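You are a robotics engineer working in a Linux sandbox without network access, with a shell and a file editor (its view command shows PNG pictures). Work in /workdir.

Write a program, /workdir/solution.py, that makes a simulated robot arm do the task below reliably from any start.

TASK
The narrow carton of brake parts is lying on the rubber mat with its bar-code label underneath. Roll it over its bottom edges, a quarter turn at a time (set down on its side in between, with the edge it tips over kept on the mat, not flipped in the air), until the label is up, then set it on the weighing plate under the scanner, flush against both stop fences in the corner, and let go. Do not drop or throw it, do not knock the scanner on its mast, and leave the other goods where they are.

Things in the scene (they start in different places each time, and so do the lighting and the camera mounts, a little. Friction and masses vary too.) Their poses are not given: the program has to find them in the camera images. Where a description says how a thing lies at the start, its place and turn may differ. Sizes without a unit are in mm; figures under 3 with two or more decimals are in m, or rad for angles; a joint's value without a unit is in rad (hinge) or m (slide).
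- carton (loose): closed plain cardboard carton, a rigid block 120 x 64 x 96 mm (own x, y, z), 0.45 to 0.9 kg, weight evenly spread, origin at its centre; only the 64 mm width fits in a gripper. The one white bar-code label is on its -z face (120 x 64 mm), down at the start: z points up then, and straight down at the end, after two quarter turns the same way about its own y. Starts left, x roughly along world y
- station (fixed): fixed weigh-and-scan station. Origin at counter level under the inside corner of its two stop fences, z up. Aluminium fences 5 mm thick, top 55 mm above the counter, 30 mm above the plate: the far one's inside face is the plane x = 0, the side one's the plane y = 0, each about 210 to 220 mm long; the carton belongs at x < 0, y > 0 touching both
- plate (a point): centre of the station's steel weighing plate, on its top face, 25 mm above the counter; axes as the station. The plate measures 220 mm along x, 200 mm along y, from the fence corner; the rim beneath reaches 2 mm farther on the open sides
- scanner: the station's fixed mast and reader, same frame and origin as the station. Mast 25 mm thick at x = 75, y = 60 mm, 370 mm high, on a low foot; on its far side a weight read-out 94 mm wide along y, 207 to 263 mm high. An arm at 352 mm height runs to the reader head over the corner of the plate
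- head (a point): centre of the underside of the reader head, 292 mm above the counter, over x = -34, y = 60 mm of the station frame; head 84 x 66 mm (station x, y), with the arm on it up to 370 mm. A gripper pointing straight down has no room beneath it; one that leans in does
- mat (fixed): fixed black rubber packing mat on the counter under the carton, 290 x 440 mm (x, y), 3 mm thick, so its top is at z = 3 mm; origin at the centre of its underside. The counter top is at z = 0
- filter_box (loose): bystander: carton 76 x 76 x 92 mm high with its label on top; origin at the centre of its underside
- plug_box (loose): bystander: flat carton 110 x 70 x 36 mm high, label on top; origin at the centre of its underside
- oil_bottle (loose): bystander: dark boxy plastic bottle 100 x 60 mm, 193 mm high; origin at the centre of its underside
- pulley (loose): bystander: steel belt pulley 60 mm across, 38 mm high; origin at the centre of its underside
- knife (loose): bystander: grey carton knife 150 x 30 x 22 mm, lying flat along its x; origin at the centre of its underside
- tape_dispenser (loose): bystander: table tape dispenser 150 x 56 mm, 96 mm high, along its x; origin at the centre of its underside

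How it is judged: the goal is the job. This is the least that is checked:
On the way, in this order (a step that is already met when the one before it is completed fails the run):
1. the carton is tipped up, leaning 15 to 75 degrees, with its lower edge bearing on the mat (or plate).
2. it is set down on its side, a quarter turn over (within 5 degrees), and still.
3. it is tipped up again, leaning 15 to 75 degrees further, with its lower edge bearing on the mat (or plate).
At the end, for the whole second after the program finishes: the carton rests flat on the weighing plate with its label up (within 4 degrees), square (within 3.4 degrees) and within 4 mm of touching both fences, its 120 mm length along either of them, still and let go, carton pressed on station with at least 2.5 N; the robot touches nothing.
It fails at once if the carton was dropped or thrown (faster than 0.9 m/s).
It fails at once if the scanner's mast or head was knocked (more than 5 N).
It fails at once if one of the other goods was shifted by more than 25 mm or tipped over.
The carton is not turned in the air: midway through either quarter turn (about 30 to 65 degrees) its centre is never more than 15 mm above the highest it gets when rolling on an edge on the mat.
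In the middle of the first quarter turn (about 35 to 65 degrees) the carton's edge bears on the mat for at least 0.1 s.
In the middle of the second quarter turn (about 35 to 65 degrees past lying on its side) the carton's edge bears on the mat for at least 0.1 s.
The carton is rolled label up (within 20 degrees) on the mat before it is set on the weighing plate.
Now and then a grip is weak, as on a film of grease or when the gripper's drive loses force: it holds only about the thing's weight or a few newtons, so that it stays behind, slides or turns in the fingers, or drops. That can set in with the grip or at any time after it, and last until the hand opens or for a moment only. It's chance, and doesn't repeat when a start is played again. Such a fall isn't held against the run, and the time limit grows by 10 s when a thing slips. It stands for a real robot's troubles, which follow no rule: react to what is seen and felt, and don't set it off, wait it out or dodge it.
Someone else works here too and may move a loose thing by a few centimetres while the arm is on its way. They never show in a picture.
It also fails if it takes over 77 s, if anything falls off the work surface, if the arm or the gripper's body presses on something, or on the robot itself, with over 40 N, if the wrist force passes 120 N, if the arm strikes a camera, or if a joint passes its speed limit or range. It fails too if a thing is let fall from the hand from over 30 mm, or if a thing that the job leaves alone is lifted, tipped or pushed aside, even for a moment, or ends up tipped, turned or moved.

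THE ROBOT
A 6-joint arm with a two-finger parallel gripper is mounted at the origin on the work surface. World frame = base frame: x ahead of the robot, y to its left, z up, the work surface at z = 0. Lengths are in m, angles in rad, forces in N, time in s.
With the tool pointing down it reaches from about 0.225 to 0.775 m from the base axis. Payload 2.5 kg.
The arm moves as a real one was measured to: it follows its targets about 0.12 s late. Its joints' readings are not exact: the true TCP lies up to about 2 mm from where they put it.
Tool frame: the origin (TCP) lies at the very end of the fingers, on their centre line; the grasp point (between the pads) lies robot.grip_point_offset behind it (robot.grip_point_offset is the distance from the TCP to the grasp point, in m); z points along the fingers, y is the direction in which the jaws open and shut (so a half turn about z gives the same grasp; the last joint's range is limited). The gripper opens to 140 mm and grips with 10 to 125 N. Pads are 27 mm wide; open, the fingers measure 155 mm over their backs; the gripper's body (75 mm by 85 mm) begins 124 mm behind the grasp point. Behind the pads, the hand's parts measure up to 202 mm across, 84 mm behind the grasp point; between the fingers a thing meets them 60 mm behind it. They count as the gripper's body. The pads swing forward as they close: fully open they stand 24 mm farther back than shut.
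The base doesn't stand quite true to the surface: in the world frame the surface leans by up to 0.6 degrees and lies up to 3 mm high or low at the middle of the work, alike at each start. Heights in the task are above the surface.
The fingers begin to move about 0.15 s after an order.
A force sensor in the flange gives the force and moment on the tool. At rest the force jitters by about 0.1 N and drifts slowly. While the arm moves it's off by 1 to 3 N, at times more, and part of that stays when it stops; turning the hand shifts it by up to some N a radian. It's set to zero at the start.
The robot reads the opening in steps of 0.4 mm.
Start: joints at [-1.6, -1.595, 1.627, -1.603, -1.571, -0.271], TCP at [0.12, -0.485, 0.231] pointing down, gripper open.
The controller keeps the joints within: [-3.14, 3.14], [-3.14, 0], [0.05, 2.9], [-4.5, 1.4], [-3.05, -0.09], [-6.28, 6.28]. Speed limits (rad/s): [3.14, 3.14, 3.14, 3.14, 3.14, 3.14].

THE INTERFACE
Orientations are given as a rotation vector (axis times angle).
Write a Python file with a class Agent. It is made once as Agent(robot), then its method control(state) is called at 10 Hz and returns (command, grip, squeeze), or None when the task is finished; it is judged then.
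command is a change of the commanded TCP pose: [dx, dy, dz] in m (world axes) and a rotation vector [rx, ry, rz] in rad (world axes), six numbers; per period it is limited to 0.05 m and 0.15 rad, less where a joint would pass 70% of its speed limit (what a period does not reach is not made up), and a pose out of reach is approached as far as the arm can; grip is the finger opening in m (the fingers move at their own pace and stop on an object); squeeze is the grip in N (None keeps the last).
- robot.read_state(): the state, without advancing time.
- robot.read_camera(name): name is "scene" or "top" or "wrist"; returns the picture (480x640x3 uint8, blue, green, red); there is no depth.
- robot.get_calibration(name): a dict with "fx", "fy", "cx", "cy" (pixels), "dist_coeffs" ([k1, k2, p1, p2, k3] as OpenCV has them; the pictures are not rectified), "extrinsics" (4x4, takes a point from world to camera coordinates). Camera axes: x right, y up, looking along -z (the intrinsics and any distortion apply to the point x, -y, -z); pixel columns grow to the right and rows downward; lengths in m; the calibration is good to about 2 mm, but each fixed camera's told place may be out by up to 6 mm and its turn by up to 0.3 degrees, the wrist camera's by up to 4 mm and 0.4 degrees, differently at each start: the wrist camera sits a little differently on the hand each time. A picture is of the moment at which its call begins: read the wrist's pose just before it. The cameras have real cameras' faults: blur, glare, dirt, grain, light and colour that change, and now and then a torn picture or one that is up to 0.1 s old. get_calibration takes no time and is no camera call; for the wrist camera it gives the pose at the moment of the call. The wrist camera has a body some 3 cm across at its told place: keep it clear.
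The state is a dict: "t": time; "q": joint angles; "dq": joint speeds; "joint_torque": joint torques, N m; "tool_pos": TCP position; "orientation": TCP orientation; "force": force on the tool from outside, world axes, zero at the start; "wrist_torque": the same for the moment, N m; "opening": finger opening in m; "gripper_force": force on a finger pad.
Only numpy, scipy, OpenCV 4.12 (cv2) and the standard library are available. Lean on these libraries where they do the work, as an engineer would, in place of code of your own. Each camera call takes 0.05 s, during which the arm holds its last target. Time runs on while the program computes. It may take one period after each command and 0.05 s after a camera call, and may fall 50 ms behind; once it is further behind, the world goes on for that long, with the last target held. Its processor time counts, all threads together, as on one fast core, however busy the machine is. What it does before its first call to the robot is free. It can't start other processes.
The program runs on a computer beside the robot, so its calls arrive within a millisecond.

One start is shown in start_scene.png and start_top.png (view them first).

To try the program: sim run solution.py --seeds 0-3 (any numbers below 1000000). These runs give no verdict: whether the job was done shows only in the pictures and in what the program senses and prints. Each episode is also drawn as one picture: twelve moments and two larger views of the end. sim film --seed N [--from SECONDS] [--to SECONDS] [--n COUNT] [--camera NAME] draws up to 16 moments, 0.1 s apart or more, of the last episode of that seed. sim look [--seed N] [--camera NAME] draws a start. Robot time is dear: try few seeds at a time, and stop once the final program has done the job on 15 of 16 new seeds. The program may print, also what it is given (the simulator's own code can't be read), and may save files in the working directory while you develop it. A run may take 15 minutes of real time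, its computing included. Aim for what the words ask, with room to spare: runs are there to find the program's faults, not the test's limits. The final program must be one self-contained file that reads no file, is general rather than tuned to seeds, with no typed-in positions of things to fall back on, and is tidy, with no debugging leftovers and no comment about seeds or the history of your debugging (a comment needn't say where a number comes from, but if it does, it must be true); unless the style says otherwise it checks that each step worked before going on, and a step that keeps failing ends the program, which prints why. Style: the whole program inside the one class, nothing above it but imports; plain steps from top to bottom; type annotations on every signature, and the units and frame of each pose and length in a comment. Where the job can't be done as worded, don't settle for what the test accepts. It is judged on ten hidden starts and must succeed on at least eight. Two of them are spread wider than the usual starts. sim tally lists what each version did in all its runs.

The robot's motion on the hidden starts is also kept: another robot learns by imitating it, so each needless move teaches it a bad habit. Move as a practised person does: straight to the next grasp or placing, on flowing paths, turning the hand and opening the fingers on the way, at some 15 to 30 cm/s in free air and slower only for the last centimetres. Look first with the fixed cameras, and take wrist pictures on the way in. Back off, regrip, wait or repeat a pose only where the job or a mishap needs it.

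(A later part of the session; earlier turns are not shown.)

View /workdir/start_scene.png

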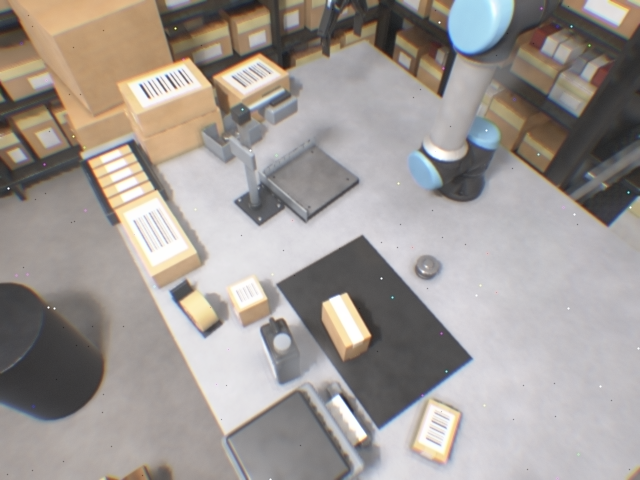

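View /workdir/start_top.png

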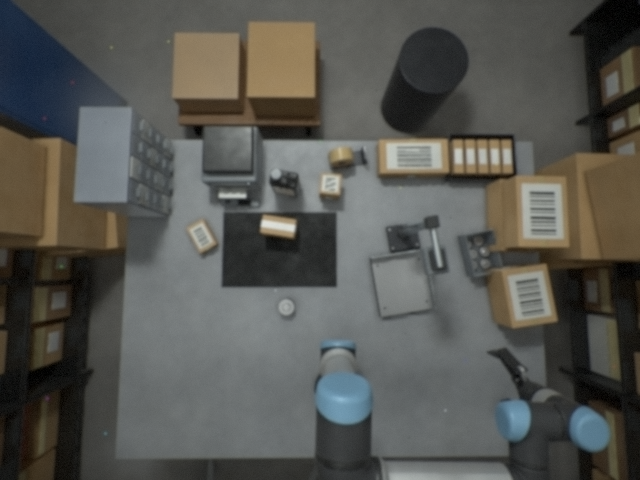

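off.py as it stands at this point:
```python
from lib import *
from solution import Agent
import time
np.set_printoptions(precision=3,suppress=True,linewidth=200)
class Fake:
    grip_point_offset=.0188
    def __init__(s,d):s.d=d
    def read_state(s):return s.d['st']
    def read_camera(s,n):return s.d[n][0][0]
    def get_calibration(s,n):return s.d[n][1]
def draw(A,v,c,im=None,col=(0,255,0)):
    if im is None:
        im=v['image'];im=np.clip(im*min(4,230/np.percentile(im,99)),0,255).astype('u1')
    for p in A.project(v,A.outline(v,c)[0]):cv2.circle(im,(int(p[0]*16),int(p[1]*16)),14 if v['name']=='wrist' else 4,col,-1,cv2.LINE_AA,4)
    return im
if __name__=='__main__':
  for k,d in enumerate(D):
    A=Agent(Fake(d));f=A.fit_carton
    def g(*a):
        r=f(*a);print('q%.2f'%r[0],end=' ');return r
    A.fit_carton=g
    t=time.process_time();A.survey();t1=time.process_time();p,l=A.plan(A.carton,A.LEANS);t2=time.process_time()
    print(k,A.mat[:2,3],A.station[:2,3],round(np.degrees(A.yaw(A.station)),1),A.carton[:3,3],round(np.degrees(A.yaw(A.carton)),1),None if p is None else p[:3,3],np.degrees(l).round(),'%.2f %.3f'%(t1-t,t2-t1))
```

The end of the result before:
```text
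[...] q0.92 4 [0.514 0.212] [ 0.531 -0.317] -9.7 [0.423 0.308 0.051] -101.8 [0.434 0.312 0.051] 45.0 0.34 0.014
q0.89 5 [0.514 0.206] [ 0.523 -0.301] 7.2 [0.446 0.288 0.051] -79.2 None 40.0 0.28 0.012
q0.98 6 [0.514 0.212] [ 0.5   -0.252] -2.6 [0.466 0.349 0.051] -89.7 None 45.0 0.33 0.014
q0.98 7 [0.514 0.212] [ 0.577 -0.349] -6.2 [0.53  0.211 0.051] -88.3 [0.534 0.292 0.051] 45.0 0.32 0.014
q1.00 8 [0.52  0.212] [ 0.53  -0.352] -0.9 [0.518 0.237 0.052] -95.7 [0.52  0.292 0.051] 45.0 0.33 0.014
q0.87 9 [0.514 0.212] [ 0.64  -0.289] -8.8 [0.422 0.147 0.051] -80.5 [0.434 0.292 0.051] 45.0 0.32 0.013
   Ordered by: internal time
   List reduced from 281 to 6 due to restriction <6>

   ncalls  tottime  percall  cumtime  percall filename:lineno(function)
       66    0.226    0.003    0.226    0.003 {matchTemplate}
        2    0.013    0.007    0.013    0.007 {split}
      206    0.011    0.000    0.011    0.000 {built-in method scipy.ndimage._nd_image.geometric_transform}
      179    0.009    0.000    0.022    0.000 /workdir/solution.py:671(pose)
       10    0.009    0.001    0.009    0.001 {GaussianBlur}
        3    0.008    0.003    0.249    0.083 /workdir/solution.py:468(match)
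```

```bash
cd /workdir; cat solution.py wrap.txt > dbg.py; sim run dbg.py --seeds 0
cat > an.py <<'E'
from off import *
import sys,os
def load(i=-1):
    fs=sorted(glob.glob('data/run_*.pkl'),key=os.path.getmtime)
    return pickle.load(open(fs[i] if abs(i)<1000 else 'data/run_%d.pkl'%i,'rb'))
A=Agent(Fake(D[0]))
def trace(L,a=0,b=99):
    for s in L['steps']:
        st=s['st']
        if a<=st['t']<=b:print('%.2f %-18s'%(st['t'],s['ph'][:18]),(s['target'][:3,3]*1e3).round(1),((st['tool_pos']-s['target'][:3,3])*1e3).round(1),'lean%.0f'%np.degrees(A.pitch(A.tool_pose(st)@np.diag([1,-1,-1,1]))),'F',st['force'].round(1),'o%.1f g%.0f c%.0f'%(st['opening']*1e3,st['gripper_force'],s['cpu']*1e3))
def sheet(L,a=0,b=99,n=20,cols=5,name='m.png'):
    F=[f for f in L['fits'] if a<=f['t']<=b];ims=[]
    for i in sorted(set(np.linspace(0,len(F)-1,n).round().astype(int))):
        f=F[i];v=L['views'][f['views'][-1]];im=draw(A,v,f['c'],draw(A,v,f['guess'],col=(0,0,255)))
        cv2.putText(im,'%.1f q%.2f'%(f['t'],f['q']),(10,30),0,1,(0,255,255),2);ims.append(cv2.resize(im,(384,288),interpolation=3))
    ims+=[ims[0]*0]*(-len(ims)%cols);cv2.imwrite(name,np.vstack([np.hstack(ims[i:i+cols]) for i in range(0,len(ims),cols)]))
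def fits(L,a=0,b=99):
    for f in L['fits']:
      if a<=f['t']<=b:
        v=L['views'][f['views'][-1]];h=np.linalg.inv(A.tool_pose(v['st']))@f['c']
        print('%.2f n%d q%.2f'%(f['t'],len(f['views']),f['q']),(f['c'][:3,3]*1e3).round(1),np.degrees([A.yaw(f['c']),A.pitch(f['c'])]).round(1),'hand',(h[:3,3]*1e3).round(1),np.degrees(A.pitch(h)).round(1))
if __name__=='__main__':
    L=load(int(sys.argv[1]));r=[float(x) for x in sys.argv[3:]]
    for c in sys.argv[2]:{'t':trace,'s':sheet,'f':fits}[c](L,*r)
E
python3 an.py -1 tfs
```

View /workdir/m.png

```text
seed 0: ran (26.95 s, 0.2 s of it while the program computed)
  peaks (forces smoothed over 0.04 s; joint_speed as a share of its limit): {'wrist_N': 19.37, 'joint_speed': 0.48}
  printed:
    Done at 25.6 s: the carton is label up in the corner.
    /workdir/data/run_217278891.pkl reach@0.0 grasp@4.8 roll@5.2 let_go@8.6 reach@8.9 grasp@14.1 roll@14.6 carry@17.9 seat@21.9 leave@24.5 @25.6
seed 0 drawn, picture: /workdir/pics/film_11_0.png
1 run
0.00 reach              [ 122.1 -479.7  231.1] [-2.4 -5.7  0.1] lean0 F [0. 0. 0.] o139.9 g0 c618
0.40 reach              [ 126.9 -468.3  230.8] [ -6.7 -16.2   0.3] lean0 F [-0.4 -0.6  0.4] o139.9 g0 c0
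0.50 reach              [ 134.  -451.3  230.5] [-11.7 -27.9   0.5] lean0 F [-0.5 -1.1 -0.5] o130.2 g0 c2
0.60 reach              [ 143.4 -428.6  230. ] [-16.6 -40.    0.8] lean-0 F [-1.  -1.3 -0.5] o105.2 g0 c0
0.70 reach              [ 154.2 -402.7  229.4] [-20.6 -49.6   1.1] lean-0 F [-1.4 -1.  -0.2] o100.0 g0 c1
0.80 reach              [ 165.  -376.9  228.9] [-22.3 -54.    1.3] lean-0 F [-0.9 -0.4 -0.6] o100.0 g0 c0
0.90 reach              [ 175.7 -351.   228.4] [-22.6 -55.1   1.5] lean-0 F [-0.7 -0.7 -0.5] o100.0 g0 c1
1.00 reach              [ 186.5 -325.2  227.8] [-22.6 -55.4   1.5] lean-1 F [-0.3 -0.  -1. ] o100.0 g0 c3
1.10 reach              [ 197.3 -299.4  227.3] [-22.6 -55.4   1.6] lean-1 F [-0.1 -0.1 -0.7] o100.0 g0 c5
1.20 reach              [ 208.  -273.5  226.7] [-22.5 -55.4   1.6] lean-2 F [ 0.8  0.7 -0.9] o100.0 g0 c0
1.30 reach              [ 218.8 -247.7  226.2] [-22.5 -55.4   1.5] lean-2 F [-1.4 -0.3 -0.5] o100.0 g0 c2
1.40 reach              [ 229.6 -221.9  225.6] [-22.4 -55.4   1.5] lean-3 F [-0.2  1.4 -0.9] o100.0 g0 c0
1.50 reach              [ 240.3 -196.   225.1] [-22.3 -55.4   1.5] lean-4 F [ 0.   1.  -0.6] o100.0 g0 c1
1.60 reach              [ 251.1 -170.2  224.5] [-22.3 -55.4   1.4] lean-4 F [ 0.   0.9 -0.7] o100.0 g0 c0
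1.70 reach              [ 261.9 -144.3  224. ] [-22.3 -55.5   1.3] lean-5 F [-0.3 -0.4 -0.8] o100.0 g0 c2
1.80 reach              [ 272.7 -118.5  223.5] [-22.3 -55.6   1.3] lean-6 F [-0.6 -0.2 -1.1] o100.0 g0 c3
1.90 reach              [283.4 -92.6 222.9] [-22.3 -55.6   1.2] lean-8 F [ 0.4 -0.7 -0.8] o100.0 g0 c4
2.00 reach              [294.2 -66.8 222.4] [-22.3 -55.7   1.2] lean-9 F [-0.3 -0.4 -1.1] o100.0 g0 c0
2.10 reach              [305.  -41.  221.8] [-22.4 -55.7   1.2] lean-10 F [-0.4 -0.4 -0.5] o100.0 g0 c1
2.20 reach              [315.7 -15.1 221.3] [-22.6 -55.9   1.2] lean-11 F [-1.4 -0.4 -1.1] o100.0 g0 c1
2.30 reach              [326.5  10.7 220.7] [-22.7 -56.    1.2] lean-13 F [-0.2  0.6 -0.7] o100.0 g0 c2
2.40 reach              [337.3  36.5 220.2] [-22.7 -56.1   1.3] lean-15 F [ 0.1 -0.4 -2.3] o100.0 g0 c2
2.50 reach              [348.1  62.4 219.6] [-22.7 -56.2   1.4] lean-16 F [-0.3 -0.6 -2. ] o100.0 g0 c1
2.60 reach              [358.8  88.2 219.1] [-22.7 -56.2   1.5] lean-18 F [-0.3 -1.5 -2. ] o100.0 g0 c0
2.70 reach              [369.6 114.1 218.5] [-22.7 -56.3   1.6] lean-20 F [ 0.1  0.  -2.9] o100.0 g0 c4
2.80 reach              [380.4 139.9 218. ] [-22.7 -56.3   1.6] lean-22 F [ 1.  -1.1 -3.2] o100.0 g0 c0
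2.90 reach              [391.1 165.7 217.4] [-22.7 -56.2   1.7] lean-24 F [ 0.9 -1.6 -1.8] o100.0 g0 c1
3.00 reach              [402.  191.5 215.9] [-22.7 -56.1   2.7] lean-26 F [-0.2 -2.7 -2. ] o100.0 g0 c1
3.10 reach              [412.8 217.2 213. ] [-22.8 -55.9   5.1] lean-29 F [ 1.2 -0.1 -1.8] o100.0 g0 c2
3.20 reach              [423.7 242.4 208.1] [-22.8 -55.3   8.5] lean-31 F [-0.2 -1.7 -2.6] o100.0 g0 c1
3.30 reach              [434.6 267.2 200.8] [-22.8 -54.3  13. ] lean-33 F [ 0.5 -1.8 -3.2] o100.0 g0 c3
3.40 reach              [445.3 290.8 190.3] [-22.6 -52.5  18.8] lean-36 F [-0.4 -1.9 -1.9] o100.0 g0 c0
3.50 reach              [455.5 312.4 175.7] [-21.8 -49.2  26.3] lean-38 F [ 1.3 -0.8 -3.4] o100.0 g0 c1
3.60 reach              [464.6 330.3 156.3] [-20.2 -43.3  35.5] lean-41 F [-0.2 -1.7 -4. ] o100.0 g0 c0
3.70 reach              [471.8 342.6 132.6] [-17.3 -33.9  44.8] lean-43 F [ 0.9 -1.7 -2.4] o100.0 g0 c1
3.80 reach              [476.  348.1 110.1] [-12.5 -21.3  48.2] lean-44 F [ 1.3 -1.5 -2.3] o100.0 g0 c0
3.90 reach              [477.2 349.1  91. ] [-6.8 -9.6 44.8] lean-45 F [ 1.2 -1.4 -4.5] o100.0 g0 c36
4.05 reach              [477.8 348.4  75.8] [-2.3 -1.1 33.8] lean-45 F [ 1.1 -1.4 -2.6] o100.0 g0 c1
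4.15 reach              [478.2 347.   64.8] [-1.2  1.7 29. ] lean-45 F [ 0.9 -1.6 -3.5] o100.0 g0 c40
4.30 reach              [478.4 345.8  58. ] [-0.6  2.4 17.9] lean-45 F [ 1.1 -1.8 -3.1] o100.0 g0 c1
4.40 reach              [478.5 345.2  55.1] [-0.3  2.  11.6] lean-45 F [ 0.2 -1.6 -3.7] o100.0 g0 c54
4.55 reach              [478.5 345.1  54.9] [-0.2  0.7  3.6] lean-45 F [ 1.1 -1.4 -3.2] o100.0 g0 c0
4.65 reach              [478.5 345.   54.9] [-0.1  0.3  1. ] lean-45 F [ 0.7 -1.9 -3.7] o100.0 g0 c0
4.75 grasp              [478.5 345.   54.9] [-0.1  0.1  0.2] lean-45 F [ 0.6 -2.  -3. ] o100.0 g0 c0
4.85 grasp              [478.5 345.   54.9] [-0.  0.  0.] lean-45 F [ 0.7 -2.  -3.4] o100.0 g0 c0
4.95 grasp              [478.5 345.   54.9] [ 0. -0.  0.] lean-45 F [ 0.7 -1.8 -3.5] o90.3 g0 c0
5.05 grasp              [478.5 345.   54.9] [ 0.1 -0.   0. ] lean-45 F [12.5  0.1  0.8] o65.3 g2 c1
5.15 grasp              [478.5 345.   54.9] [0.2 0.1 0.3] lean-45 F [ 1. -0. -0.] o62.3 g90 c0
5.25 roll               [478.6 344.2  56. ] [ 0.1  0.9 -0.8] lean-45 F [ 0.9 -0.4 -0.1] o62.3 g90 c32
5.40 roll               [478.7 342.6  58.2] [-0.   2.5 -2.9] lean-45 F [ 1.2  2.1 -1.9] o62.3 g90 c1
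5.50 roll               [478.9 340.   61.3] [-0.2  4.4 -5.3] lean-44 F [ 1.1  2.  -1.6] o62.3 g90 c0
5.60 roll               [479.1 336.4  65.4] [-0.3  6.5 -7.3] lean-42 F [ 1.   3.3 -0.1] o62.3 g90 c0
5.70 roll               [479.4 331.9  69.8] [-0.4  8.6 -8.7] lean-40 F [1.5 3.7 1. ] o62.7 g90 c37
5.85 roll               [479.7 327.2  73.9] [-0.4  9.2 -8. ] lean-36 F [1.8 5.1 1.5] o62.7 g90 c0
5.95 roll               [480.  322.2  77.7] [-0.4 10.5 -8.1] lean-33 F [2.3 4.6 4.5] o62.7 g91 c0
6.05 roll               [480.3 316.9  81.1] [-0.4 11.2 -7.4] lean-29 F [1.1 4.5 5.3] o62.7 g91 c0
6.15 roll               [480.7 311.4  84.2] [-0.3 11.7 -6.5] lean-25 F [1.2 4.7 6.7] o62.7 g91 c25
6.30 roll               [481.  305.8  86.9] [-0.3 11.2 -5.1] lean-20 F [0.4 4.  6.5] o62.7 g91 c1
6.40 roll               [481.4 299.9  89.3] [-0.3 12.4 -4.8] lean-16 F [0.6 3.2 8.5] o62.7 g91 c0
6.50 roll               [481.8 293.9  91.2] [-0.2 12.8 -4. ] lean-13 F [-0.1  2.4  9.5] o62.7 g91 c0
6.60 roll               [482.1 287.8  92.7] [-0.2 13.  -3.1] lean-9 F [ 0.7  1.3 10.5] o62.7 g91 c26
6.75 roll               [482.5 281.6  93.8] [-0.1 12.1 -1.8] lean-4 F [1.  1.7 9.9] o62.7 g91 c0
6.85 roll               [482.9 275.4  94.5] [-0.1 13.1 -1.3] lean-0 F [ 2.   0.2 12.5] o62.7 g91 c0
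6.95 roll               [483.3 269.2  94.8] [-0.1 13.2 -0.5] lean3 F [ 0.8 -1.  13.2] o62.7 g91 c0
7.05 roll               [483.7 262.9  94.7] [-0.  13.2  0.4] lean7 F [ 1.6 -2.3 13.4] o62.7 g91 c30
7.20 roll               [484.1 256.7  94. ] [ 0.1 11.9  1.5] lean12 F [ 2.1 -1.3 10.5] o62.7 g91 c1
7.30 roll               [484.5 250.6  93. ] [ 0.  12.7  2.3] lean16 F [ 2.5 -4.8 12.4] o62.7 g91 c0
7.40 roll               [484.9 244.6  91.6] [ 0.  12.5  3. ] lean19 F [ 2.5 -5.7 14.8] o62.7 g91 c1
7.50 roll               [485.2 238.7  89.8] [ 0.1 12.2  3.8] lean23 F [ 3.1 -6.6 14.9] o62.7 g91 c20
7.65 roll               [485.6 233.5  87.7] [ 0.3 10.2  4.2] lean28 F [ 3.2 -7.3 11.5] o62.7 g91 c0
7.75 roll               [485.8 229.3  85.8] [0.1 9.7 4.4] lean31 F [ 3.5 -6.3 10. ] o62.3 g91 c0
7.85 roll               [486. 226.  84.] [0.  8.  4.1] lean35 F [ 4.4 -5.1  7.7] o62.3 g90 c0
7.95 roll               [486.2 223.5  82.6] [0.  6.2 3.5] lean38 F [ 2.8 -3.9  5.7] o62.3 g90 c25
8.10 roll               [486.3 221.9  81.6] [0.2 3.7 2.5] lean41 F [ 3.1 -2.   3.4] o62.3 g90 c0
8.20 roll               [486.4 221.   81. ] [0.1 2.6 1.8] lean43 F [ 2.1 -3.2  3.5] o62.3 g90 c0
8.30 roll               [486.4 220.9  80.9] [0.2 1.1 0.9] lean44 F [ 2.1 -4.2  4.1] o62.3 g90 c2
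8.40 roll               [486.4 220.9  81. ] [0.3 0.1 0.2] lean45 F [ 1.  -5.   5.5] o62.3 g90 c29
8.55 let_go             [486.4 220.9  81. ] [ 0.3 -0.3  0. ] lean45 F [ 1.1 -4.   5.4] o62.3 g90 c24
8.70 let_go             [486.4 220.9  81. ] [ 0.4 -0.3  0.1] lean45 F [ 2.1 -3.5  4. ] o62.3 g91 c0
8.80 let_go             [486.4 220.9  81. ] [ 0.  -0.1 -0. ] lean45 F [ 0.9 -0.9  3.6] o72.4 g0 c0
8.90 reach              [486.4 221.1  81.2] [ 0.  -0.2 -0.1] lean45 F [ 0.6 -1.1  3.6] o97.4 g0 c102
9.05 reach              [486.3 221.4  81.5] [-0.  -0.6 -0.5] lean45 F [ 0.4 -1.7  2.9] o100.0 g0 c0
9.15 reach              [485.2 223.3  79.9] [ 1.1 -2.3  1. ] lean43 F [ 1.1 -1.3  3.1] o100.0 g0 c85
9.30 reach              [484.6 224.6  79.4] [ 1.4 -3.   1.5] lean40 F [ 1.  -2.1  2.4] o100.0 g0 c0
9.40 reach              [484.1 224.3 107.4] [  0.8  -1.4 -28. ] lean37 F [ 0.1 -1.9  2.8] o100.0 g0 c158
9.60 reach              [482.8 223.5 126.1] [  1.1   1.3 -42.2] lean31 F [ 1.6 -1.5  0.1] o100.0 g0 c0
9.70 reach              [481.7 222.9 136.8] [  2.4   1.1 -33.7] lean29 F [ 1.4 -0.7  1.7] o100.0 g0 c79
9.85 reach              [480.4 222.2 144.2] [  2.7   1.3 -19.1] lean25 F [ 0.5 -0.6  2.2] o100.0 g0 c0
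9.95 reach              [478.9 221.3 149.5] [  2.9   1.5 -15.1] lean22 F [-0.3  0.1  1.5] o100.0 g0 c67
10.10 reach              [477.3 220.4 153.4] [ 2.9  1.8 -9.6] lean17 F [ 0.4 -0.2  1.9] o100.0 g0 c0
10.20 reach              [477.6 220.2 156.4] [ 1.5  1.2 -8.2] lean13 F [-1.4  0.5  0.5] o100.0 g0 c112
10.40 reach              [477.8 219.9 157.5] [-0.3  0.8 -3.6] lean8 F [-1.3  1.4  1.1] o100.0 g0 c0
10.50 reach              [478.  219.6 158.2] [-0.3  0.8 -2.3] lean7 F [-2.   0.2  1.7] o100.0 g0 c31
10.65 reach              [478.2 219.4 158.8] [-0.4  0.6 -1.3] lean4 F [-1.8 -0.1  1.5] o100.0 g0 c0
10.75 reach              [479.2 219.  159.2] [-1.2  0.8 -1.1] lean2 F [-3.5 -0.5  1.3] o100.0 g0 c33
10.90 reach              [480.  218.6 159.5] [-1.8  0.8 -0.8] lean-1 F [-3.1  0.1  0.5] o100.0 g0 c1
11.00 reach              [479.7 217.9 159.8] [-0.7  1.3 -0.8] lean-3 F [-3.9 -0.3 -0. ] o100.0 g0 c36
11.15 reach              [479.7 217.4 160. ] [ 0.3  1.1 -0.5] lean-7 F [-4.8 -0.6  0.2] o100.0 g0 c0
11.25 reach              [479.7 216.5 160.1] [ 0.   1.5 -0.5] lean-10 F [-5.2 -0.7  0.6] o100.0 g0 c35
11.40 reach              [480.  215.9 160.2] [-0.4  1.4 -0.3] lean-15 F [-5.1 -1.3  0.2] o100.0 g0 c2
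11.50 reach              [480.3 215.  160.3] [-0.6  1.8 -0.3] lean-18 F [-5.7 -1.6 -1.2] o100.0 g0 c33
11.65 reach              [480.6 214.4 160.3] [-0.7  1.5 -0.2] lean-23 F [-5.5 -1.8  0.7] o100.0 g0 c0
11.75 reach              [481.2 213.6 160.1] [-1.2  1.7 -0.1] lean-26 F [-5.9 -3.3 -0.4] o100.0 g0 c33
11.90 reach              [481.6 213.1 159.8] [-1.1  1.2  0.2] lean-31 F [-5.3 -3.  -0.8] o100.0 g0 c2
12.00 reach              [482.2 212.4 159.4] [-1.4  1.5  0.5] lean-34 F [-6.  -3.9 -1.6] o100.0 g0 c34
12.15 reach              [482.7 211.9 158.8] [-1.1  1.2  0.8] lean-38 F [-5.5 -3.8 -1.5] o100.0 g0 c0
12.25 reach              [483.2 211.3 158. ] [-1.3  1.3  1.2] lean-41 F [-6.5 -3.2 -1.5] o100.0 g0 c25
12.40 reach              [483.7 210.8 157. ] [-1.   1.   1.5] lean-44 F [-7.2 -4.2 -2.5] o100.0 g0 c0
12.50 reach              [484.2 210.5 155.8] [-1.2  0.9  2.1] lean-46 F [-5.7 -4.3 -2.1] o100.0 g0 c27
12.65 reach              [484.6 210.2 154.3] [-1.   0.6  2.5] lean-49 F [-5.8 -5.2 -2.1] o100.0 g0 c0
12.75 reach              [485.7 209.6 152.4] [-1.6  0.9  3.4] lean-51 F [-6.4 -6.  -1.8] o100.0 g0 c34
12.90 reach              [486.4 209.3 150. ] [-1.6  0.9  4.1] lean-52 F [-6.1 -6.2 -3.1] o100.0 g0 c2
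13.00 reach              [486.6 209.2 146.6] [-1.   0.4  5.9] lean-53 F [-4.4 -7.1 -2.6] o100.0 g0 c29
13.15 reach              [486.7 209.2 140.3] [-0.1  0.   9.3] lean-54 F [-3.5 -7.2 -3.3] o100.0 g0 c1
13.25 reach              [486.9 209.2 119.5] [-0.3 -0.  26.9] lean-55 F [-4.1 -7.2 -3.5] o100.0 g0 c31
13.40 reach              [487.1 209.2 101.3] [ 0.2 -0.2 36.3] lean-55 F [-3.3 -7.2 -1.8] o100.0 g0 c0
13.50 reach              [487.2 209.3  87.3] [ 0.1 -0.2 34.5] lean-55 F [-3.2 -6.9 -3.4] o100.0 g0 c29
13.65 reach              [487.3 209.3  77.5] [-0.2 -0.1 23.9] lean-55 F [-3.8 -7.7 -3.7] o100.0 g0 c0
13.75 reach              [487.3 209.3  71.8] [ 0.  -0.1 17.9] lean-55 F [-3.  -7.1 -3.7] o100.0 g0 c33
13.90 reach              [487.2 209.2  69.9] [0.  0.1 8. ] lean-55 F [-3.9 -7.3 -3.3] o100.0 g0 c0
14.00 reach              [487.2 209.2  69.9] [0.  0.  3.3] lean-55 F [-3.1 -6.9 -3.5] o100.0 g0 c0
14.10 grasp              [487.2 209.2  69.9] [-0.   0.   0.8] lean-55 F [-3.5 -7.2 -3.3] o100.0 g0 c1
14.20 grasp              [487.2 209.2  69.9] [0.  0.  0.2] lean-55 F [-3.1 -7.3 -3.6] o100.0 g0 c0
14.30 grasp              [487.2 209.2  69.9] [ 0. -0.  0.] lean-55 F [-3.2 -7.1 -3.6] o90.3 g0 c2
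14.40 grasp              [487.2 209.2  69.9] [-0. -0.  0.] lean-55 F [-12.  -13.3   2.8] o65.3 g4 c0
14.50 grasp              [487.2 209.2  69.9] [ 0.1 -0.1  0.3] lean-55 F [ -6.4 -11.5   3.3] o61.5 g90 c0
14.60 roll               [487.1 210.2  70.9] [ 0.2 -1.1 -0.7] lean-55 F [ -6.3 -11.4   3.4] o61.5 g90 c27
14.75 roll               [487.  212.3  72.6] [ 0.3 -3.1 -2.4] lean-55 F [ -5.6 -12.7   0.5] o61.5 g90 c0
14.85 roll               [486.7 215.5  75.1] [ 0.5 -5.4 -4.2] lean-54 F [ -4.9 -12.5  -0.4] o61.5 g90 c2
14.95 roll               [486.4 219.9  78.3] [ 0.7 -7.9 -5.8] lean-52 F [ -5.1 -13.4   1.2] o61.5 g90 c0
15.05 roll               [486.  225.1  81.6] [  0.8 -10.1  -6.7] lean-50 F [ -5.4 -15.8   5.4] o61.5 g90 c33
15.20 roll               [485.6 230.6  84.5] [  0.8 -10.5  -6.1] lean-46 F [ -4.9 -16.3   6.2] o61.5 g90 c0
15.30 roll               [485.2 236.3  87.2] [  0.9 -11.8  -5.9] lean-43 F [ -5.9 -15.7   8.9] o61.5 g90 c0
15.40 roll               [484.7 242.1  89.4] [  0.9 -12.2  -5.2] lean-39 F [ -5.7 -14.7  10.2] o61.5 g90 c0
15.50 roll               [484.3 248.   91.2] [  0.9 -12.5  -4.4] lean-35 F [ -5.5 -13.9  10.3] o61.5 g90 c36
15.65 roll               [483.8 254.   92.6] [  0.8 -11.5  -3. ] lean-30 F [ -4.8 -13.3   7.4] o61.5 g90 c0
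15.75 roll               [483.4 260.2  93.6] [  0.9 -12.6  -2.5] lean-27 F [ -5.3 -11.3   9. ] o61.5 g90 c0
15.85 roll               [482.9 266.3  94.1] [  0.8 -12.8  -1.6] lean-23 F [-6.2 -9.8  9.3] o61.5 g90 c0
15.95 roll               [482.4 272.5  94.2] [  0.8 -12.8  -0.6] lean-19 F [-6.1 -8.7  9. ] o61.5 g90 c36
16.10 roll               [482.  278.6  93.8] [  0.6 -11.6   0.4] lean-14 F [-5.8 -8.7  7.2] o61.5 g90 c0
16.20 roll               [481.5 284.7  93. ] [  0.6 -12.4   1.2] lean-11 F [-6.8 -7.5  7.4] o61.5 g90 c2
16.30 roll               [481.  290.7  91.8] [  0.6 -12.4   2.1] lean-7 F [-6.6 -6.8  7.8] o61.5 g90 c0
16.40 roll               [480.6 296.7  90.2] [  0.6 -12.1   3. ] lean-3 F [-7.9 -5.9  8.5] o61.5 g90 c26
16.55 roll               [480.1 302.4  88.2] [  0.4 -10.6   3.7] lean2 F [-7.5 -4.7  7.9] o61.5 g90 c0
16.65 roll               [479.7 308.   85.7] [  0.7 -11.5   4.8] lean5 F [-5.3 -5.3  6. ] o61.5 g90 c2
16.75 roll               [479.3 313.4  82.8] [  0.7 -11.3   5.6] lean9 F [-5.3 -4.9  5.8] o61.5 g90 c0
16.85 roll               [478.9 318.6  79.6] [  0.7 -11.    6.4] lean13 F [-4.2 -5.5  5.7] o61.5 g90 c39
17.00 roll               [478.6 323.1  76.3] [ 0.4 -9.1  6.3] lean18 F [-4.1 -7.4  3. ] o61.5 g90 c1
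17.10 roll               [478.3 326.7  73.3] [ 0.5 -8.7  6.5] lean21 F [-2.8 -7.1  2.6] o61.5 g90 c0
17.20 roll               [478.1 329.5  70.8] [ 0.3 -6.9  5.8] lean25 F [-3.6 -6.7  3. ] o61.5 g90 c0
17.30 roll               [477.9 331.5  68.9] [ 0.1 -5.1  4.8] lean28 F [-4.9 -5.4  3.9] o61.5 g91 c36
17.45 roll               [477.8 332.8  67.5] [-0.1 -2.9  3.1] lean31 F [-5.5 -6.7  3.6] o61.5 g91 c2
17.55 roll               [477.8 333.5  66.8] [-0.1 -2.1  2.2] lean33 F [-4.  -6.5  1.5] o61.5 g90 c0
17.65 roll               [477.8 333.7  66.6] [-0.2 -0.8  1. ] lean34 F [-4.4 -6.3  2.4] o61.5 g91 c0
17.75 roll               [477.8 333.7  66.7] [-0.3  0.   0.2] lean35 F [-5.1 -5.1  5.2] o61.5 g91 c23
17.90 carry/follow_loade [477.8 333.4  71.6] [-0.3  0.5 -4.8] lean35 F [-5.5 -7.3  7.1] o61.5 g91 c34
18.05 carry/follow_loade [477.9 330.8  81.1] [ -0.5   2.9 -13.8] lean35 F [-3.  -9.  -4.1] o61.5 g91 c0
18.15 carry/follow_loade [478.2 321.7  92.5] [ -0.9  11.3 -21.3] lean35 F [-3.3 -9.  -4.9] o61.5 g91 c0
18.25 carry/follow_loade [478.8 304.  100.7] [ -1.3  26.1 -21.1] lean35 F [-3.8 -8.7 -4.6] o61.5 g91 c0
18.35 carry/follow_loade [479.6 281.8 104. ] [ -1.4  39.5 -14.1] lean35 F [-2.2 -7.5 -2.7] o61.5 g91 c27
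18.50 carry/follow_loade [480.4 259.9 104.1] [-1.1 42.9 -4.5] lean35 F [-2.6 -7.4 -3.3] o61.5 g91 c0
18.60 carry/follow_loade [481.2 237.5 104. ] [-1.  47.1 -1.8] lean35 F [-3.3 -7.8 -3.4] o61.5 g91 c0
18.70 carry/follow_loade [482.  215.1 103.8] [-1.2 48.2 -0.8] lean35 F [-1.4 -9.7 -3.9] o61.5 g91 c0
18.80 carry/follow_loade [482.8 192.7 103.7] [-1.4 48.4 -0.6] lean35 F [-2.  -8.3 -2.8] o61.5 g91 c19
18.95 carry/follow_loade [483.6 170.2 103.6] [-1.7 44.4 -0.5] lean35 F [-0.6 -7.2 -4. ] o61.5 g91 c0
19.05 carry/follow_loade [484.4 147.9 103.4] [-1.6 47.5 -0.6] lean35 F [-0.7 -9.3 -3.6] o61.5 g91 c0
19.15 carry/follow_loade [485.2 125.6 103.3] [-1.7 48.  -0.7] lean35 F [ -0.9 -10.3  -3.2] o61.5 g91 c0
19.25 carry/follow_loade [486.  103.1 103.1] [-1.7 48.1 -0.8] lean35 F [-1.3 -9.3 -3.3] o61.5 g91 c25
19.40 carry/follow_loade [486.8  80.7 103. ] [-1.9 44.2 -0.7] lean35 F [ 0.2 -8.1 -4.4] o61.5 g91 c0
19.50 carry/follow_loade [487.6  58.3 102.8] [-1.9 47.3 -0.8] lean35 F [ 0.6 -8.4 -3.6] o61.5 g91 c0
19.60 carry/follow_loade [488.4  35.9 102.7] [-2.  47.9 -1. ] lean35 F [ 1.1 -8.6 -4.3] o61.5 g91 c0
19.70 carry/follow_loade [489.2  13.6 102.6] [-2. 48. -1.] lean35 F [ 0.8 -9.5 -4.3] o61.5 g91 c28
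19.85 carry/follow_loade [490.   -8.9 102.4] [-2.  44.1 -0.9] lean35 F [ 0.5 -7.9 -4.1] o61.5 g91 c0
19.95 carry/follow_loade [490.8 -31.2 102.3] [-2.  47.4 -1. ] lean35 F [ 0.7 -9.4 -3.2] o61.5 g91 c0
20.05 carry/follow_loade [491.6 -53.7 102.1] [-2.1 48.1 -1.1] lean35 F [ 1.1 -9.4 -4.4] o61.5 g91 c1
20.15 carry/follow_loade [492.5 -76.1 102. ] [-2.2 48.3 -1.1] lean35 F [ 1.8 -9.8 -2.8] o61.5 g91 c41
20.30 carry/follow_loade [493.4 -98.5 101.8] [-2.2 44.3 -0.9] lean35 F [ 1.7 -6.3 -2.9] o61.5 g91 c1
20.40 carry/follow_loade [ 494.4 -120.9  101.5] [-2.3 47.7 -0.9] lean35 F [ 1.6 -7.8 -2.9] o61.5 g91 c0
20.50 carry/follow_loade [ 495.5 -143.2  101.3] [-2.5 48.3 -0.9] lean35 F [ 1.1 -8.6 -3.7] o61.5 g91 c0
20.60 carry/follow_loade [ 496.6 -165.6  100.9] [-2.6 48.4 -0.9] lean35 F [ 2.9 -8.5 -3.5] o61.5 g91 c33
20.75 carry/follow_loade [ 497.9 -187.9  100.6] [-2.8 44.3 -0.6] lean35 F [ 0.9 -6.6 -4. ] o61.5 g91 c0
20.85 carry/follow_loade [ 499.3 -210.4  100.1] [-3.  47.8 -0.3] lean35 F [ 2.4 -7.8 -2.6] o61.5 g91 c0
20.95 carry/follow_loade [ 501.  -232.6   99.6] [-3.3 48.4 -0.1] lean35 F [ 1.8 -8.3 -3. ] o61.5 g91 c0
21.05 carry/follow_loade [ 502.8 -255.    99. ] [-3.8 48.4  0.1] lean35 F [ 1.4 -8.  -3.4] o61.5 g91 c26
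21.20 carry/follow_loade [ 504.8 -274.9   98.3] [-4.1 42.   0.3] lean35 F [ 2.3 -6.3 -2.7] o61.5 g91 c0
21.30 carry/follow_loade [ 506.9 -291.7   97.5] [-4.4 40.   0.7] lean35 F [ 1.7 -6.5 -3.9] o61.5 g91 c0
21.40 carry/follow_loade [ 508.9 -305.    96.7] [-4.6 33.7  0.9] lean35 F [ 2.9 -7.1 -3.8] o61.5 g91 c0
21.50 carry/follow_loade [ 510.9 -314.9   95.9] [-4.6 26.6  0.9] lean35 F [ 2.8 -8.2 -4. ] o61.5 g91 c18
21.65 carry/follow_loade [ 512.5 -321.3   95.2] [-4.1 16.9  0.6] lean35 F [ 2.3 -6.3 -3.4] o61.5 g91 c0
21.75 carry/follow_loade [ 513.7 -324.7   94.7] [-3.5 11.9  0.4] lean35 F [ 2.9 -6.5 -3.4] o61.5 g91 c0
21.85 carry/follow_loade [ 513.9 -325.3   94.6] [-2.2  5.8 -0.1] lean35 F [ 3.4 -8.3 -2.7] o61.5 g91 c0
21.95 seat               [ 513.9 -325.3   94.6] [-1.1  2.  -0.7] lean35 F [ 2.5 -7.9 -3.4] o61.5 g91 c23
22.10 seat               [ 515.1 -327.    94.6] [-1.7  2.3 -0.9] lean35 F [ 2.2 -7.6 -3.1] o61.5 g91 c0
22.20 seat               [ 516.3 -328.8   94.6] [-2.6  3.6 -0.9] lean35 F [ 2.2 -7.1 -3.6] o61.5 g91 c0
22.30 seat               [ 517.5 -330.5   94.6] [-2.9  4.1 -0.9] lean35 F [ 2.5 -7.1 -3.4] o61.5 g91 c0
22.40 seat               [ 518.7 -332.3   94.6] [-2.9  4.1 -0.9] lean35 F [ 2.2 -7.  -3.3] o61.5 g91 c0
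22.50 seat               [ 519.8 -334.1   94.6] [-3.   4.1 -0.9] lean35 F [ 2.5 -7.5 -3.4] o61.5 g91 c0
22.60 seat               [ 521.  -335.8   94.6] [-3.   4.1 -0.9] lean35 F [ 2.  -7.5 -3.3] o61.5 g91 c2
22.70 seat               [ 522.2 -337.6   94.6] [-3.   4.1 -0.9] lean35 F [ 2.6 -7.6 -3.8] o61.5 g91 c2
22.80 seat               [ 523.4 -339.4   94.6] [-3.   4.1 -0.9] lean35 F [ 2.7 -7.  -3.6] o61.5 g91 c0
22.90 seat               [ 524.6 -341.1   94.6] [-3.   4.1 -0.9] lean35 F [ 2.5 -7.1 -3.2] o61.5 g91 c0
23.00 seat               [ 525.7 -342.9   94.6] [-3.   4.1 -0.9] lean35 F [ 2.2 -8.2 -3. ] o61.5 g91 c0
23.10 seat               [ 526.9 -344.6   94.6] [-3.   4.1 -0.9] lean35 F [ 2.3 -7.7 -3.2] o61.5 g91 c0
23.20 seat               [ 528.1 -346.4   94.6] [-3.   4.1 -1. ] lean35 F [ 1.5 -7.2 -3.5] o61.5 g91 c0
23.30 seat               [ 529.3 -348.2   94.6] [-2.9  4.4 -1. ] lean35 F [ 2.1 -3.3 -2.8] o61.5 g91 c0
23.40 seat               [ 529.9 -345.2   94.6] [-2.1  0.7 -1.3] lean35 F [ 1.8  2.6 -2.3] o61.5 g92 c1
23.50 seat               [ 526.9 -344.6   94.6] [ 1.8 -0.3 -1.7] lean35 F [-11.1   8.1   4.9] o61.5 g93 c1
23.60 seat/lower         [ 526.9 -344.6   93.4] [ 1.6  0.3 -0.5] lean35 F [ 2.2 -4.  -5.2] o61.5 g92 c0
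23.70 seat/lower         [ 526.9 -344.6   92.2] [0.5 0.6 1.1] lean35 F [ 3.  -5.6 -2.6] o61.5 g92 c0
23.80 seat/lower         [ 526.9 -344.6   91. ] [-0.   0.7  1.6] lean35 F [ 3.3 -5.2 -2.6] o61.5 g92 c0
23.90 seat/lower         [ 526.9 -344.6   89.8] [-0.2  0.8  1.6] lean35 F [ 3.2 -5.  -2.8] o61.5 g92 c1
24.00 seat/lower         [ 526.9 -344.6   88.6] [-0.2  0.8  1.6] lean35 F [ 2.8 -5.2 -3. ] o61.5 g92 c0
24.10 seat/lower         [ 526.9 -344.6   87.4] [-0.2  0.8  1.6] lean35 F [ 3.5 -5.  -2.9] o61.5 g92 c0
24.20 seat/lower         [ 526.9 -344.6   86.2] [-0.2  0.8  1.6] lean35 F [ 3.5 -5.1 -2.4] o61.5 g92 c0
24.30 seat/lower         [ 526.9 -344.6   85. ] [-0.2  0.8  1.6] lean35 F [ 3.6 -5.2 -2.5] o61.5 g92 c0
24.40 seat/lower         [ 526.9 -344.6   86.2] [ 0.   0.8 -0.4] lean35 F [ 0.7 -3.1  3.7] o61.5 g93 c0
24.50 leave/let_go       [ 526.9 -344.6   86.2] [ 0.2  0.7 -0.7] lean35 F [ 0.  -2.4  5.6] o61.5 g93 c22
24.65 leave/let_go       [ 526.9 -344.6   86.2] [ 0.2  0.7 -0.4] lean35 F [ 4.5 -4.9  0. ] o61.5 g92 c0
24.75 leave/let_go       [ 526.9 -344.6   86.2] [ 0.   0.4 -0.3] lean35 F [ 1.8 -7.8  3. ] o71.6 g0 c0
24.85 leave/follow       [ 522.  -343.7   89.8] [ 4.9 -0.9 -3.6] lean35 F [ 2.1 -7.6  3. ] o96.6 g0 c2
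24.95 leave/follow       [ 512.2 -341.7   96.9] [ 13.9  -2.7 -10.2] lean35 F [ 3.1 -7.9  2.2] o100.0 g0 c2
25.05 leave/follow       [ 497.4 -338.8  107.7] [ 24.   -4.6 -17.8] lean35 F [ 3.3 -8.   1.9] o100.0 g0 c0
25.15 leave/follow       [ 483.  -336.   118.2] [ 29.2  -5.8 -21.5] lean35 F [ 3.1 -8.4  2. ] o100.0 g0 c0
25.25 leave/follow       [ 471.9 -333.8  126.3] [ 27.2  -5.5 -19.9] lean35 F [ 3.9 -9.5  3. ] o100.0 g0 c1
25.35 leave/follow       [ 464.1 -332.2  131.9] [ 21.4  -4.5 -15.4] lean35 F [ 1.5 -8.1  2.9] o100.0 g0 c0
25.45 leave/follow       [ 459.6 -331.3  135.2] [ 14.6  -3.1 -10.4] lean35 F [ 2.2 -7.8  2.5] o100.0 g0 c1
25.55 leave/follow       [ 458.2 -331.1  136.2] [ 7.8 -1.8 -5.4] lean35 F [ 2.5 -8.4  2.6] o100.0 g0 c0
25.65                    [ 458.2 -331.1  136.2] [ 2.8 -0.7 -1.9] lean35 F [ 2.5 -7.9  2.8] o100.0 g0 c0
0.00 n2 q0.98 [480.9 332.6  52.1] [-86.2   0. ] hand [-707.8 -546.5  179.1] 180.0
3.90 n1 q0.81 [478.9 331.8  52.2] [-86.   0.] hand [-53.   -8.   65.2] 224.8
4.15 n1 q1.00 [479.2 331.4  52.2] [-86.4   0. ] hand [-17.1  -1.   41.7] 225.0
4.40 n1 q0.93 [479.4 331.3  52.2] [-86.4   0. ] hand [ 0.9 -0.2 21.5] 225.0
5.25 n1 q0.74 [478.9 330.6  53.2] [-86.3   1.2] hand [ 8.8  0.8 11.7] 226.2
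5.70 n1 q0.73 [479.1 326.4  57.7] [-86.4   6.7] hand [ 8.6  0.8 11.7] 226.5
6.15 n1 q0.80 [480.2 310.5  70.6] [-86.4  21.9] hand [ 8.5  0.9 11.7] 226.5
6.60 n1 q0.77 [481.8 291.3  78.6] [-86.4  37.4] hand [ 7.8  0.8 12.4] 226.0
7.05 n1 q0.64 [483.3 269.6  81.6] [-86.4  55.2] hand [ 8.2  0.8 12.6] 227.8
7.50 n1 q0.52 [484.6 248.9  77.8] [-86.3  69. ] hand [ 8.1  0.9 13.7] 225.6
7.95 n1 q0.54 [485.2 232.2  70.2] [-86.4  83.4] hand [ 7.8  0.8 14.1] 225.4
8.40 n1 q0.55 [485.5 225.5  65.9] [-86.4  90.2] hand [ 7.5  0.9 14.2] 225.6
8.55 n1 q0.52 [485.5 225.3  65.4] [-86.4  90.9] hand [ 7.7  0.9 14.5] 226.0
8.90 n1 q0.50 [485.1 223.3  67.3] [-86.3  90. ] hand [ 7.9  1.1 11.5] 225.0
8.90 n1 q0.30 [469.3 291.2  65.3] [-178.3   90. ] hand [-39.3  12.6  61.5] -88.1
9.15 n1 q0.50 [485.2 223.3  67.3] [-86.4  90. ] hand [ 7.6  0.9 11.5] 226.5
9.15 n1 q0.50 [484.  226.   63.5] [-85.6  90. ] hand [ 8.2  1.9 16.2] 226.5
9.40 n1 q0.55 [484.2 226.3  63.5] [-85.9  90. ] hand [ 6.7  0.3 14.8] 233.2
9.40 n1 q0.45 [469.4 209.2  63.2] [ 4. 90.] hand [19.8 16.3  5.5] 269.9
9.40 n1 q0.48 [469.4 209.3  63.2] [ 4.2 90. ] hand [19.9 16.   5.6] 269.9
9.40 n1 q0.49 [469.5 209.1  63.2] [ 4.2 90. ] hand [20.1 15.9  5.5] 269.9
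9.70 n1 q0.45 [469.7 209.6  63.2] [ 3.9 90. ] hand [30.4 17.1 28. ] -89.6
9.70 n1 q0.45 [469.7 209.6  63.1] [ 3.8 90. ] hand [30.4 17.1 28.2] -89.6
9.95 n1 q0.48 [469.7 208.9  63. ] [ 4.2 90. ] hand [35.7 24.5 59.7] -86.3
9.95 n1 q0.29 [466.  275.4  62.9] [ 4.4 90. ] hand [-24.3  12.3  86. ] -86.2
10.20 n1 q0.45 [469.5 208.7  63.1] [ 4. 90.] hand [26.1 32.2 76.1] -82.2
10.20 n1 q1.00 [484.  225.4  64.9] [94.4 90. ] hand [17.2 12.5 80.9] -73.2
10.20 n1 q1.00 [483.9 225.3  64.9] [94.4 90. ] hand [14.8 13.6 83.3] -74.6
10.50 n1 q1.00 [483.7 225.3  65. ] [94.5 90. ] hand [ 9.6 20.6 88.4] -75.2
10.75 n1 q0.87 [484.9 225.4  65. ] [98.4 90. ] hand [ 4.8 28.9 88.8] -73.4
11.00 n1 q0.99 [483.5 224.3  65. ] [94.5 90. ] hand [-3.2 38.1 86.1] -68.1
11.25 n1 q0.90 [483.2 223.5  65. ] [94.3 90. ] hand [-12.9  43.9  83.1] -63.5
11.50 n1 q0.83 [483.  222.7  65.1] [94.5 90. ] hand [-22.5  46.7  79.7] -59.0
11.75 n1 q0.82 [483.5 222.2  65.1] [94.4 90. ] hand [-32.2  46.6  76.5] -54.1
12.00 n1 q0.80 [483.9 221.5  65.2] [94.2 90. ] hand [-41.8  44.3  73. ] -49.2
12.25 n1 q0.77 [484.3 221.1  65.1] [94.1 90. ] hand [-50.5  39.4  69.5] -44.8
12.50 n1 q0.88 [484.8 221.1  65.1] [93.9 90. ] hand [-57.1  32.2  66.5] -41.1
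12.75 n1 q0.98 [485.9 220.4  65. ] [96. 90.] hand [-61.3  24.7  63. ] -38.6
13.00 n1 q0.99 [485.9 220.8  64.9] [93.9 90. ] hand [-62.7  14.5  60.4] -36.2
13.25 n1 q0.89 [486.4 220.8  64.9] [94. 90.] hand [-59.7   5.4  56.5] -35.2
13.50 n1 q0.96 [486.6 220.9  64.8] [94.2 90. ] hand [-39.9   0.2  42.5] -35.0
13.75 n1 q1.00 [486.3 220.8  64.7] [94.3 90. ] hand [-13.8  -0.1  23.8] -35.0
14.60 n1 q0.76 [487.4 221.6  62.8] [94.3 89.5] hand [ 1.1  1.  14.4] -35.5
15.05 n1 q0.76 [486.9 227.   67.2] [94.3 95.2] hand [ 1.8  0.9 14.1] -35.0
15.50 n1 q0.81 [485.3 245.2  77.1] [ 94.4 110.3] hand [ 2.3  0.9 13.5] -35.0
15.95 n1 q0.85 [483.5 266.4  81.9] [ 94.3 126.3] hand [ 2.6  0.8 13.1] -35.0
16.40 n1 q0.88 [481.7 287.7  79.6] [ 94.3 142.4] hand [ 2.4  0.8 13.7] -34.9
16.85 n1 q0.88 [480.5 306.6  72. ] [ 94.2 158.6] hand [ 2.1  0.9 13.9] -34.7
17.30 n1 q0.85 [479.3 321.5  60.4] [ 94.3 173.2] hand [ 1.9  0.9 14.1] -34.8
17.75 n1 q0.85 [478.9 326.9  54.3] [ 94.3 179.8] hand [ 1.5  0.9 14.3] -34.8
17.90 n1 q0.83 [478.9 327.4  54.3] [ 94.3 180. ] hand [ 1.8  0.9 14. ] -35.0
18.35 n1 q0.77 [479.8 314.7  76.8] [ 94.8 179.4] hand [ 1.9  1.  14.6] -35.6
18.80 n1 q0.76 [484.6 235.7  90. ] [112.9 179.3] hand [ 2.4  0.8 14.3] -35.5
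19.25 n1 q0.68 [488.7 147.2  89.7] [129.3 179.6] hand [ 2.3  0.9 13.8] -35.1
19.70 n1 q0.79 [493.   58.3  88.6] [141.4 179.6] hand [ 2.   1.1 14.4] -35.1
20.15 n1 q0.79 [497.4 -30.3  87.4] [150.4 179.8] hand [ 1.6  1.3 15.3] -34.9
20.60 n1 q0.76 [ 501.9 -118.8   86.3] [158.1 180. ] hand [ 1.3  1.4 15.8] -34.7
21.05 n1 q0.81 [ 507.5 -207.1   85. ] [165.1 180.3] hand [ 1.3  1.7 16.4] -34.5
21.50 n1 q0.70 [ 514.7 -288.3   82.6] [168.6 180. ] hand [ 1.3  1.6 16.4] -34.8
21.95 n1 q0.74 [ 521.3 -323.2   79.6] [168.7 179.9] hand [ 1.4  1.6 16.5] -35.0
24.50 n1 q0.77 [ 536.2 -344.    71.5] [168.8 180.7] hand [ 0.8  1.6 16.5] -34.3
```

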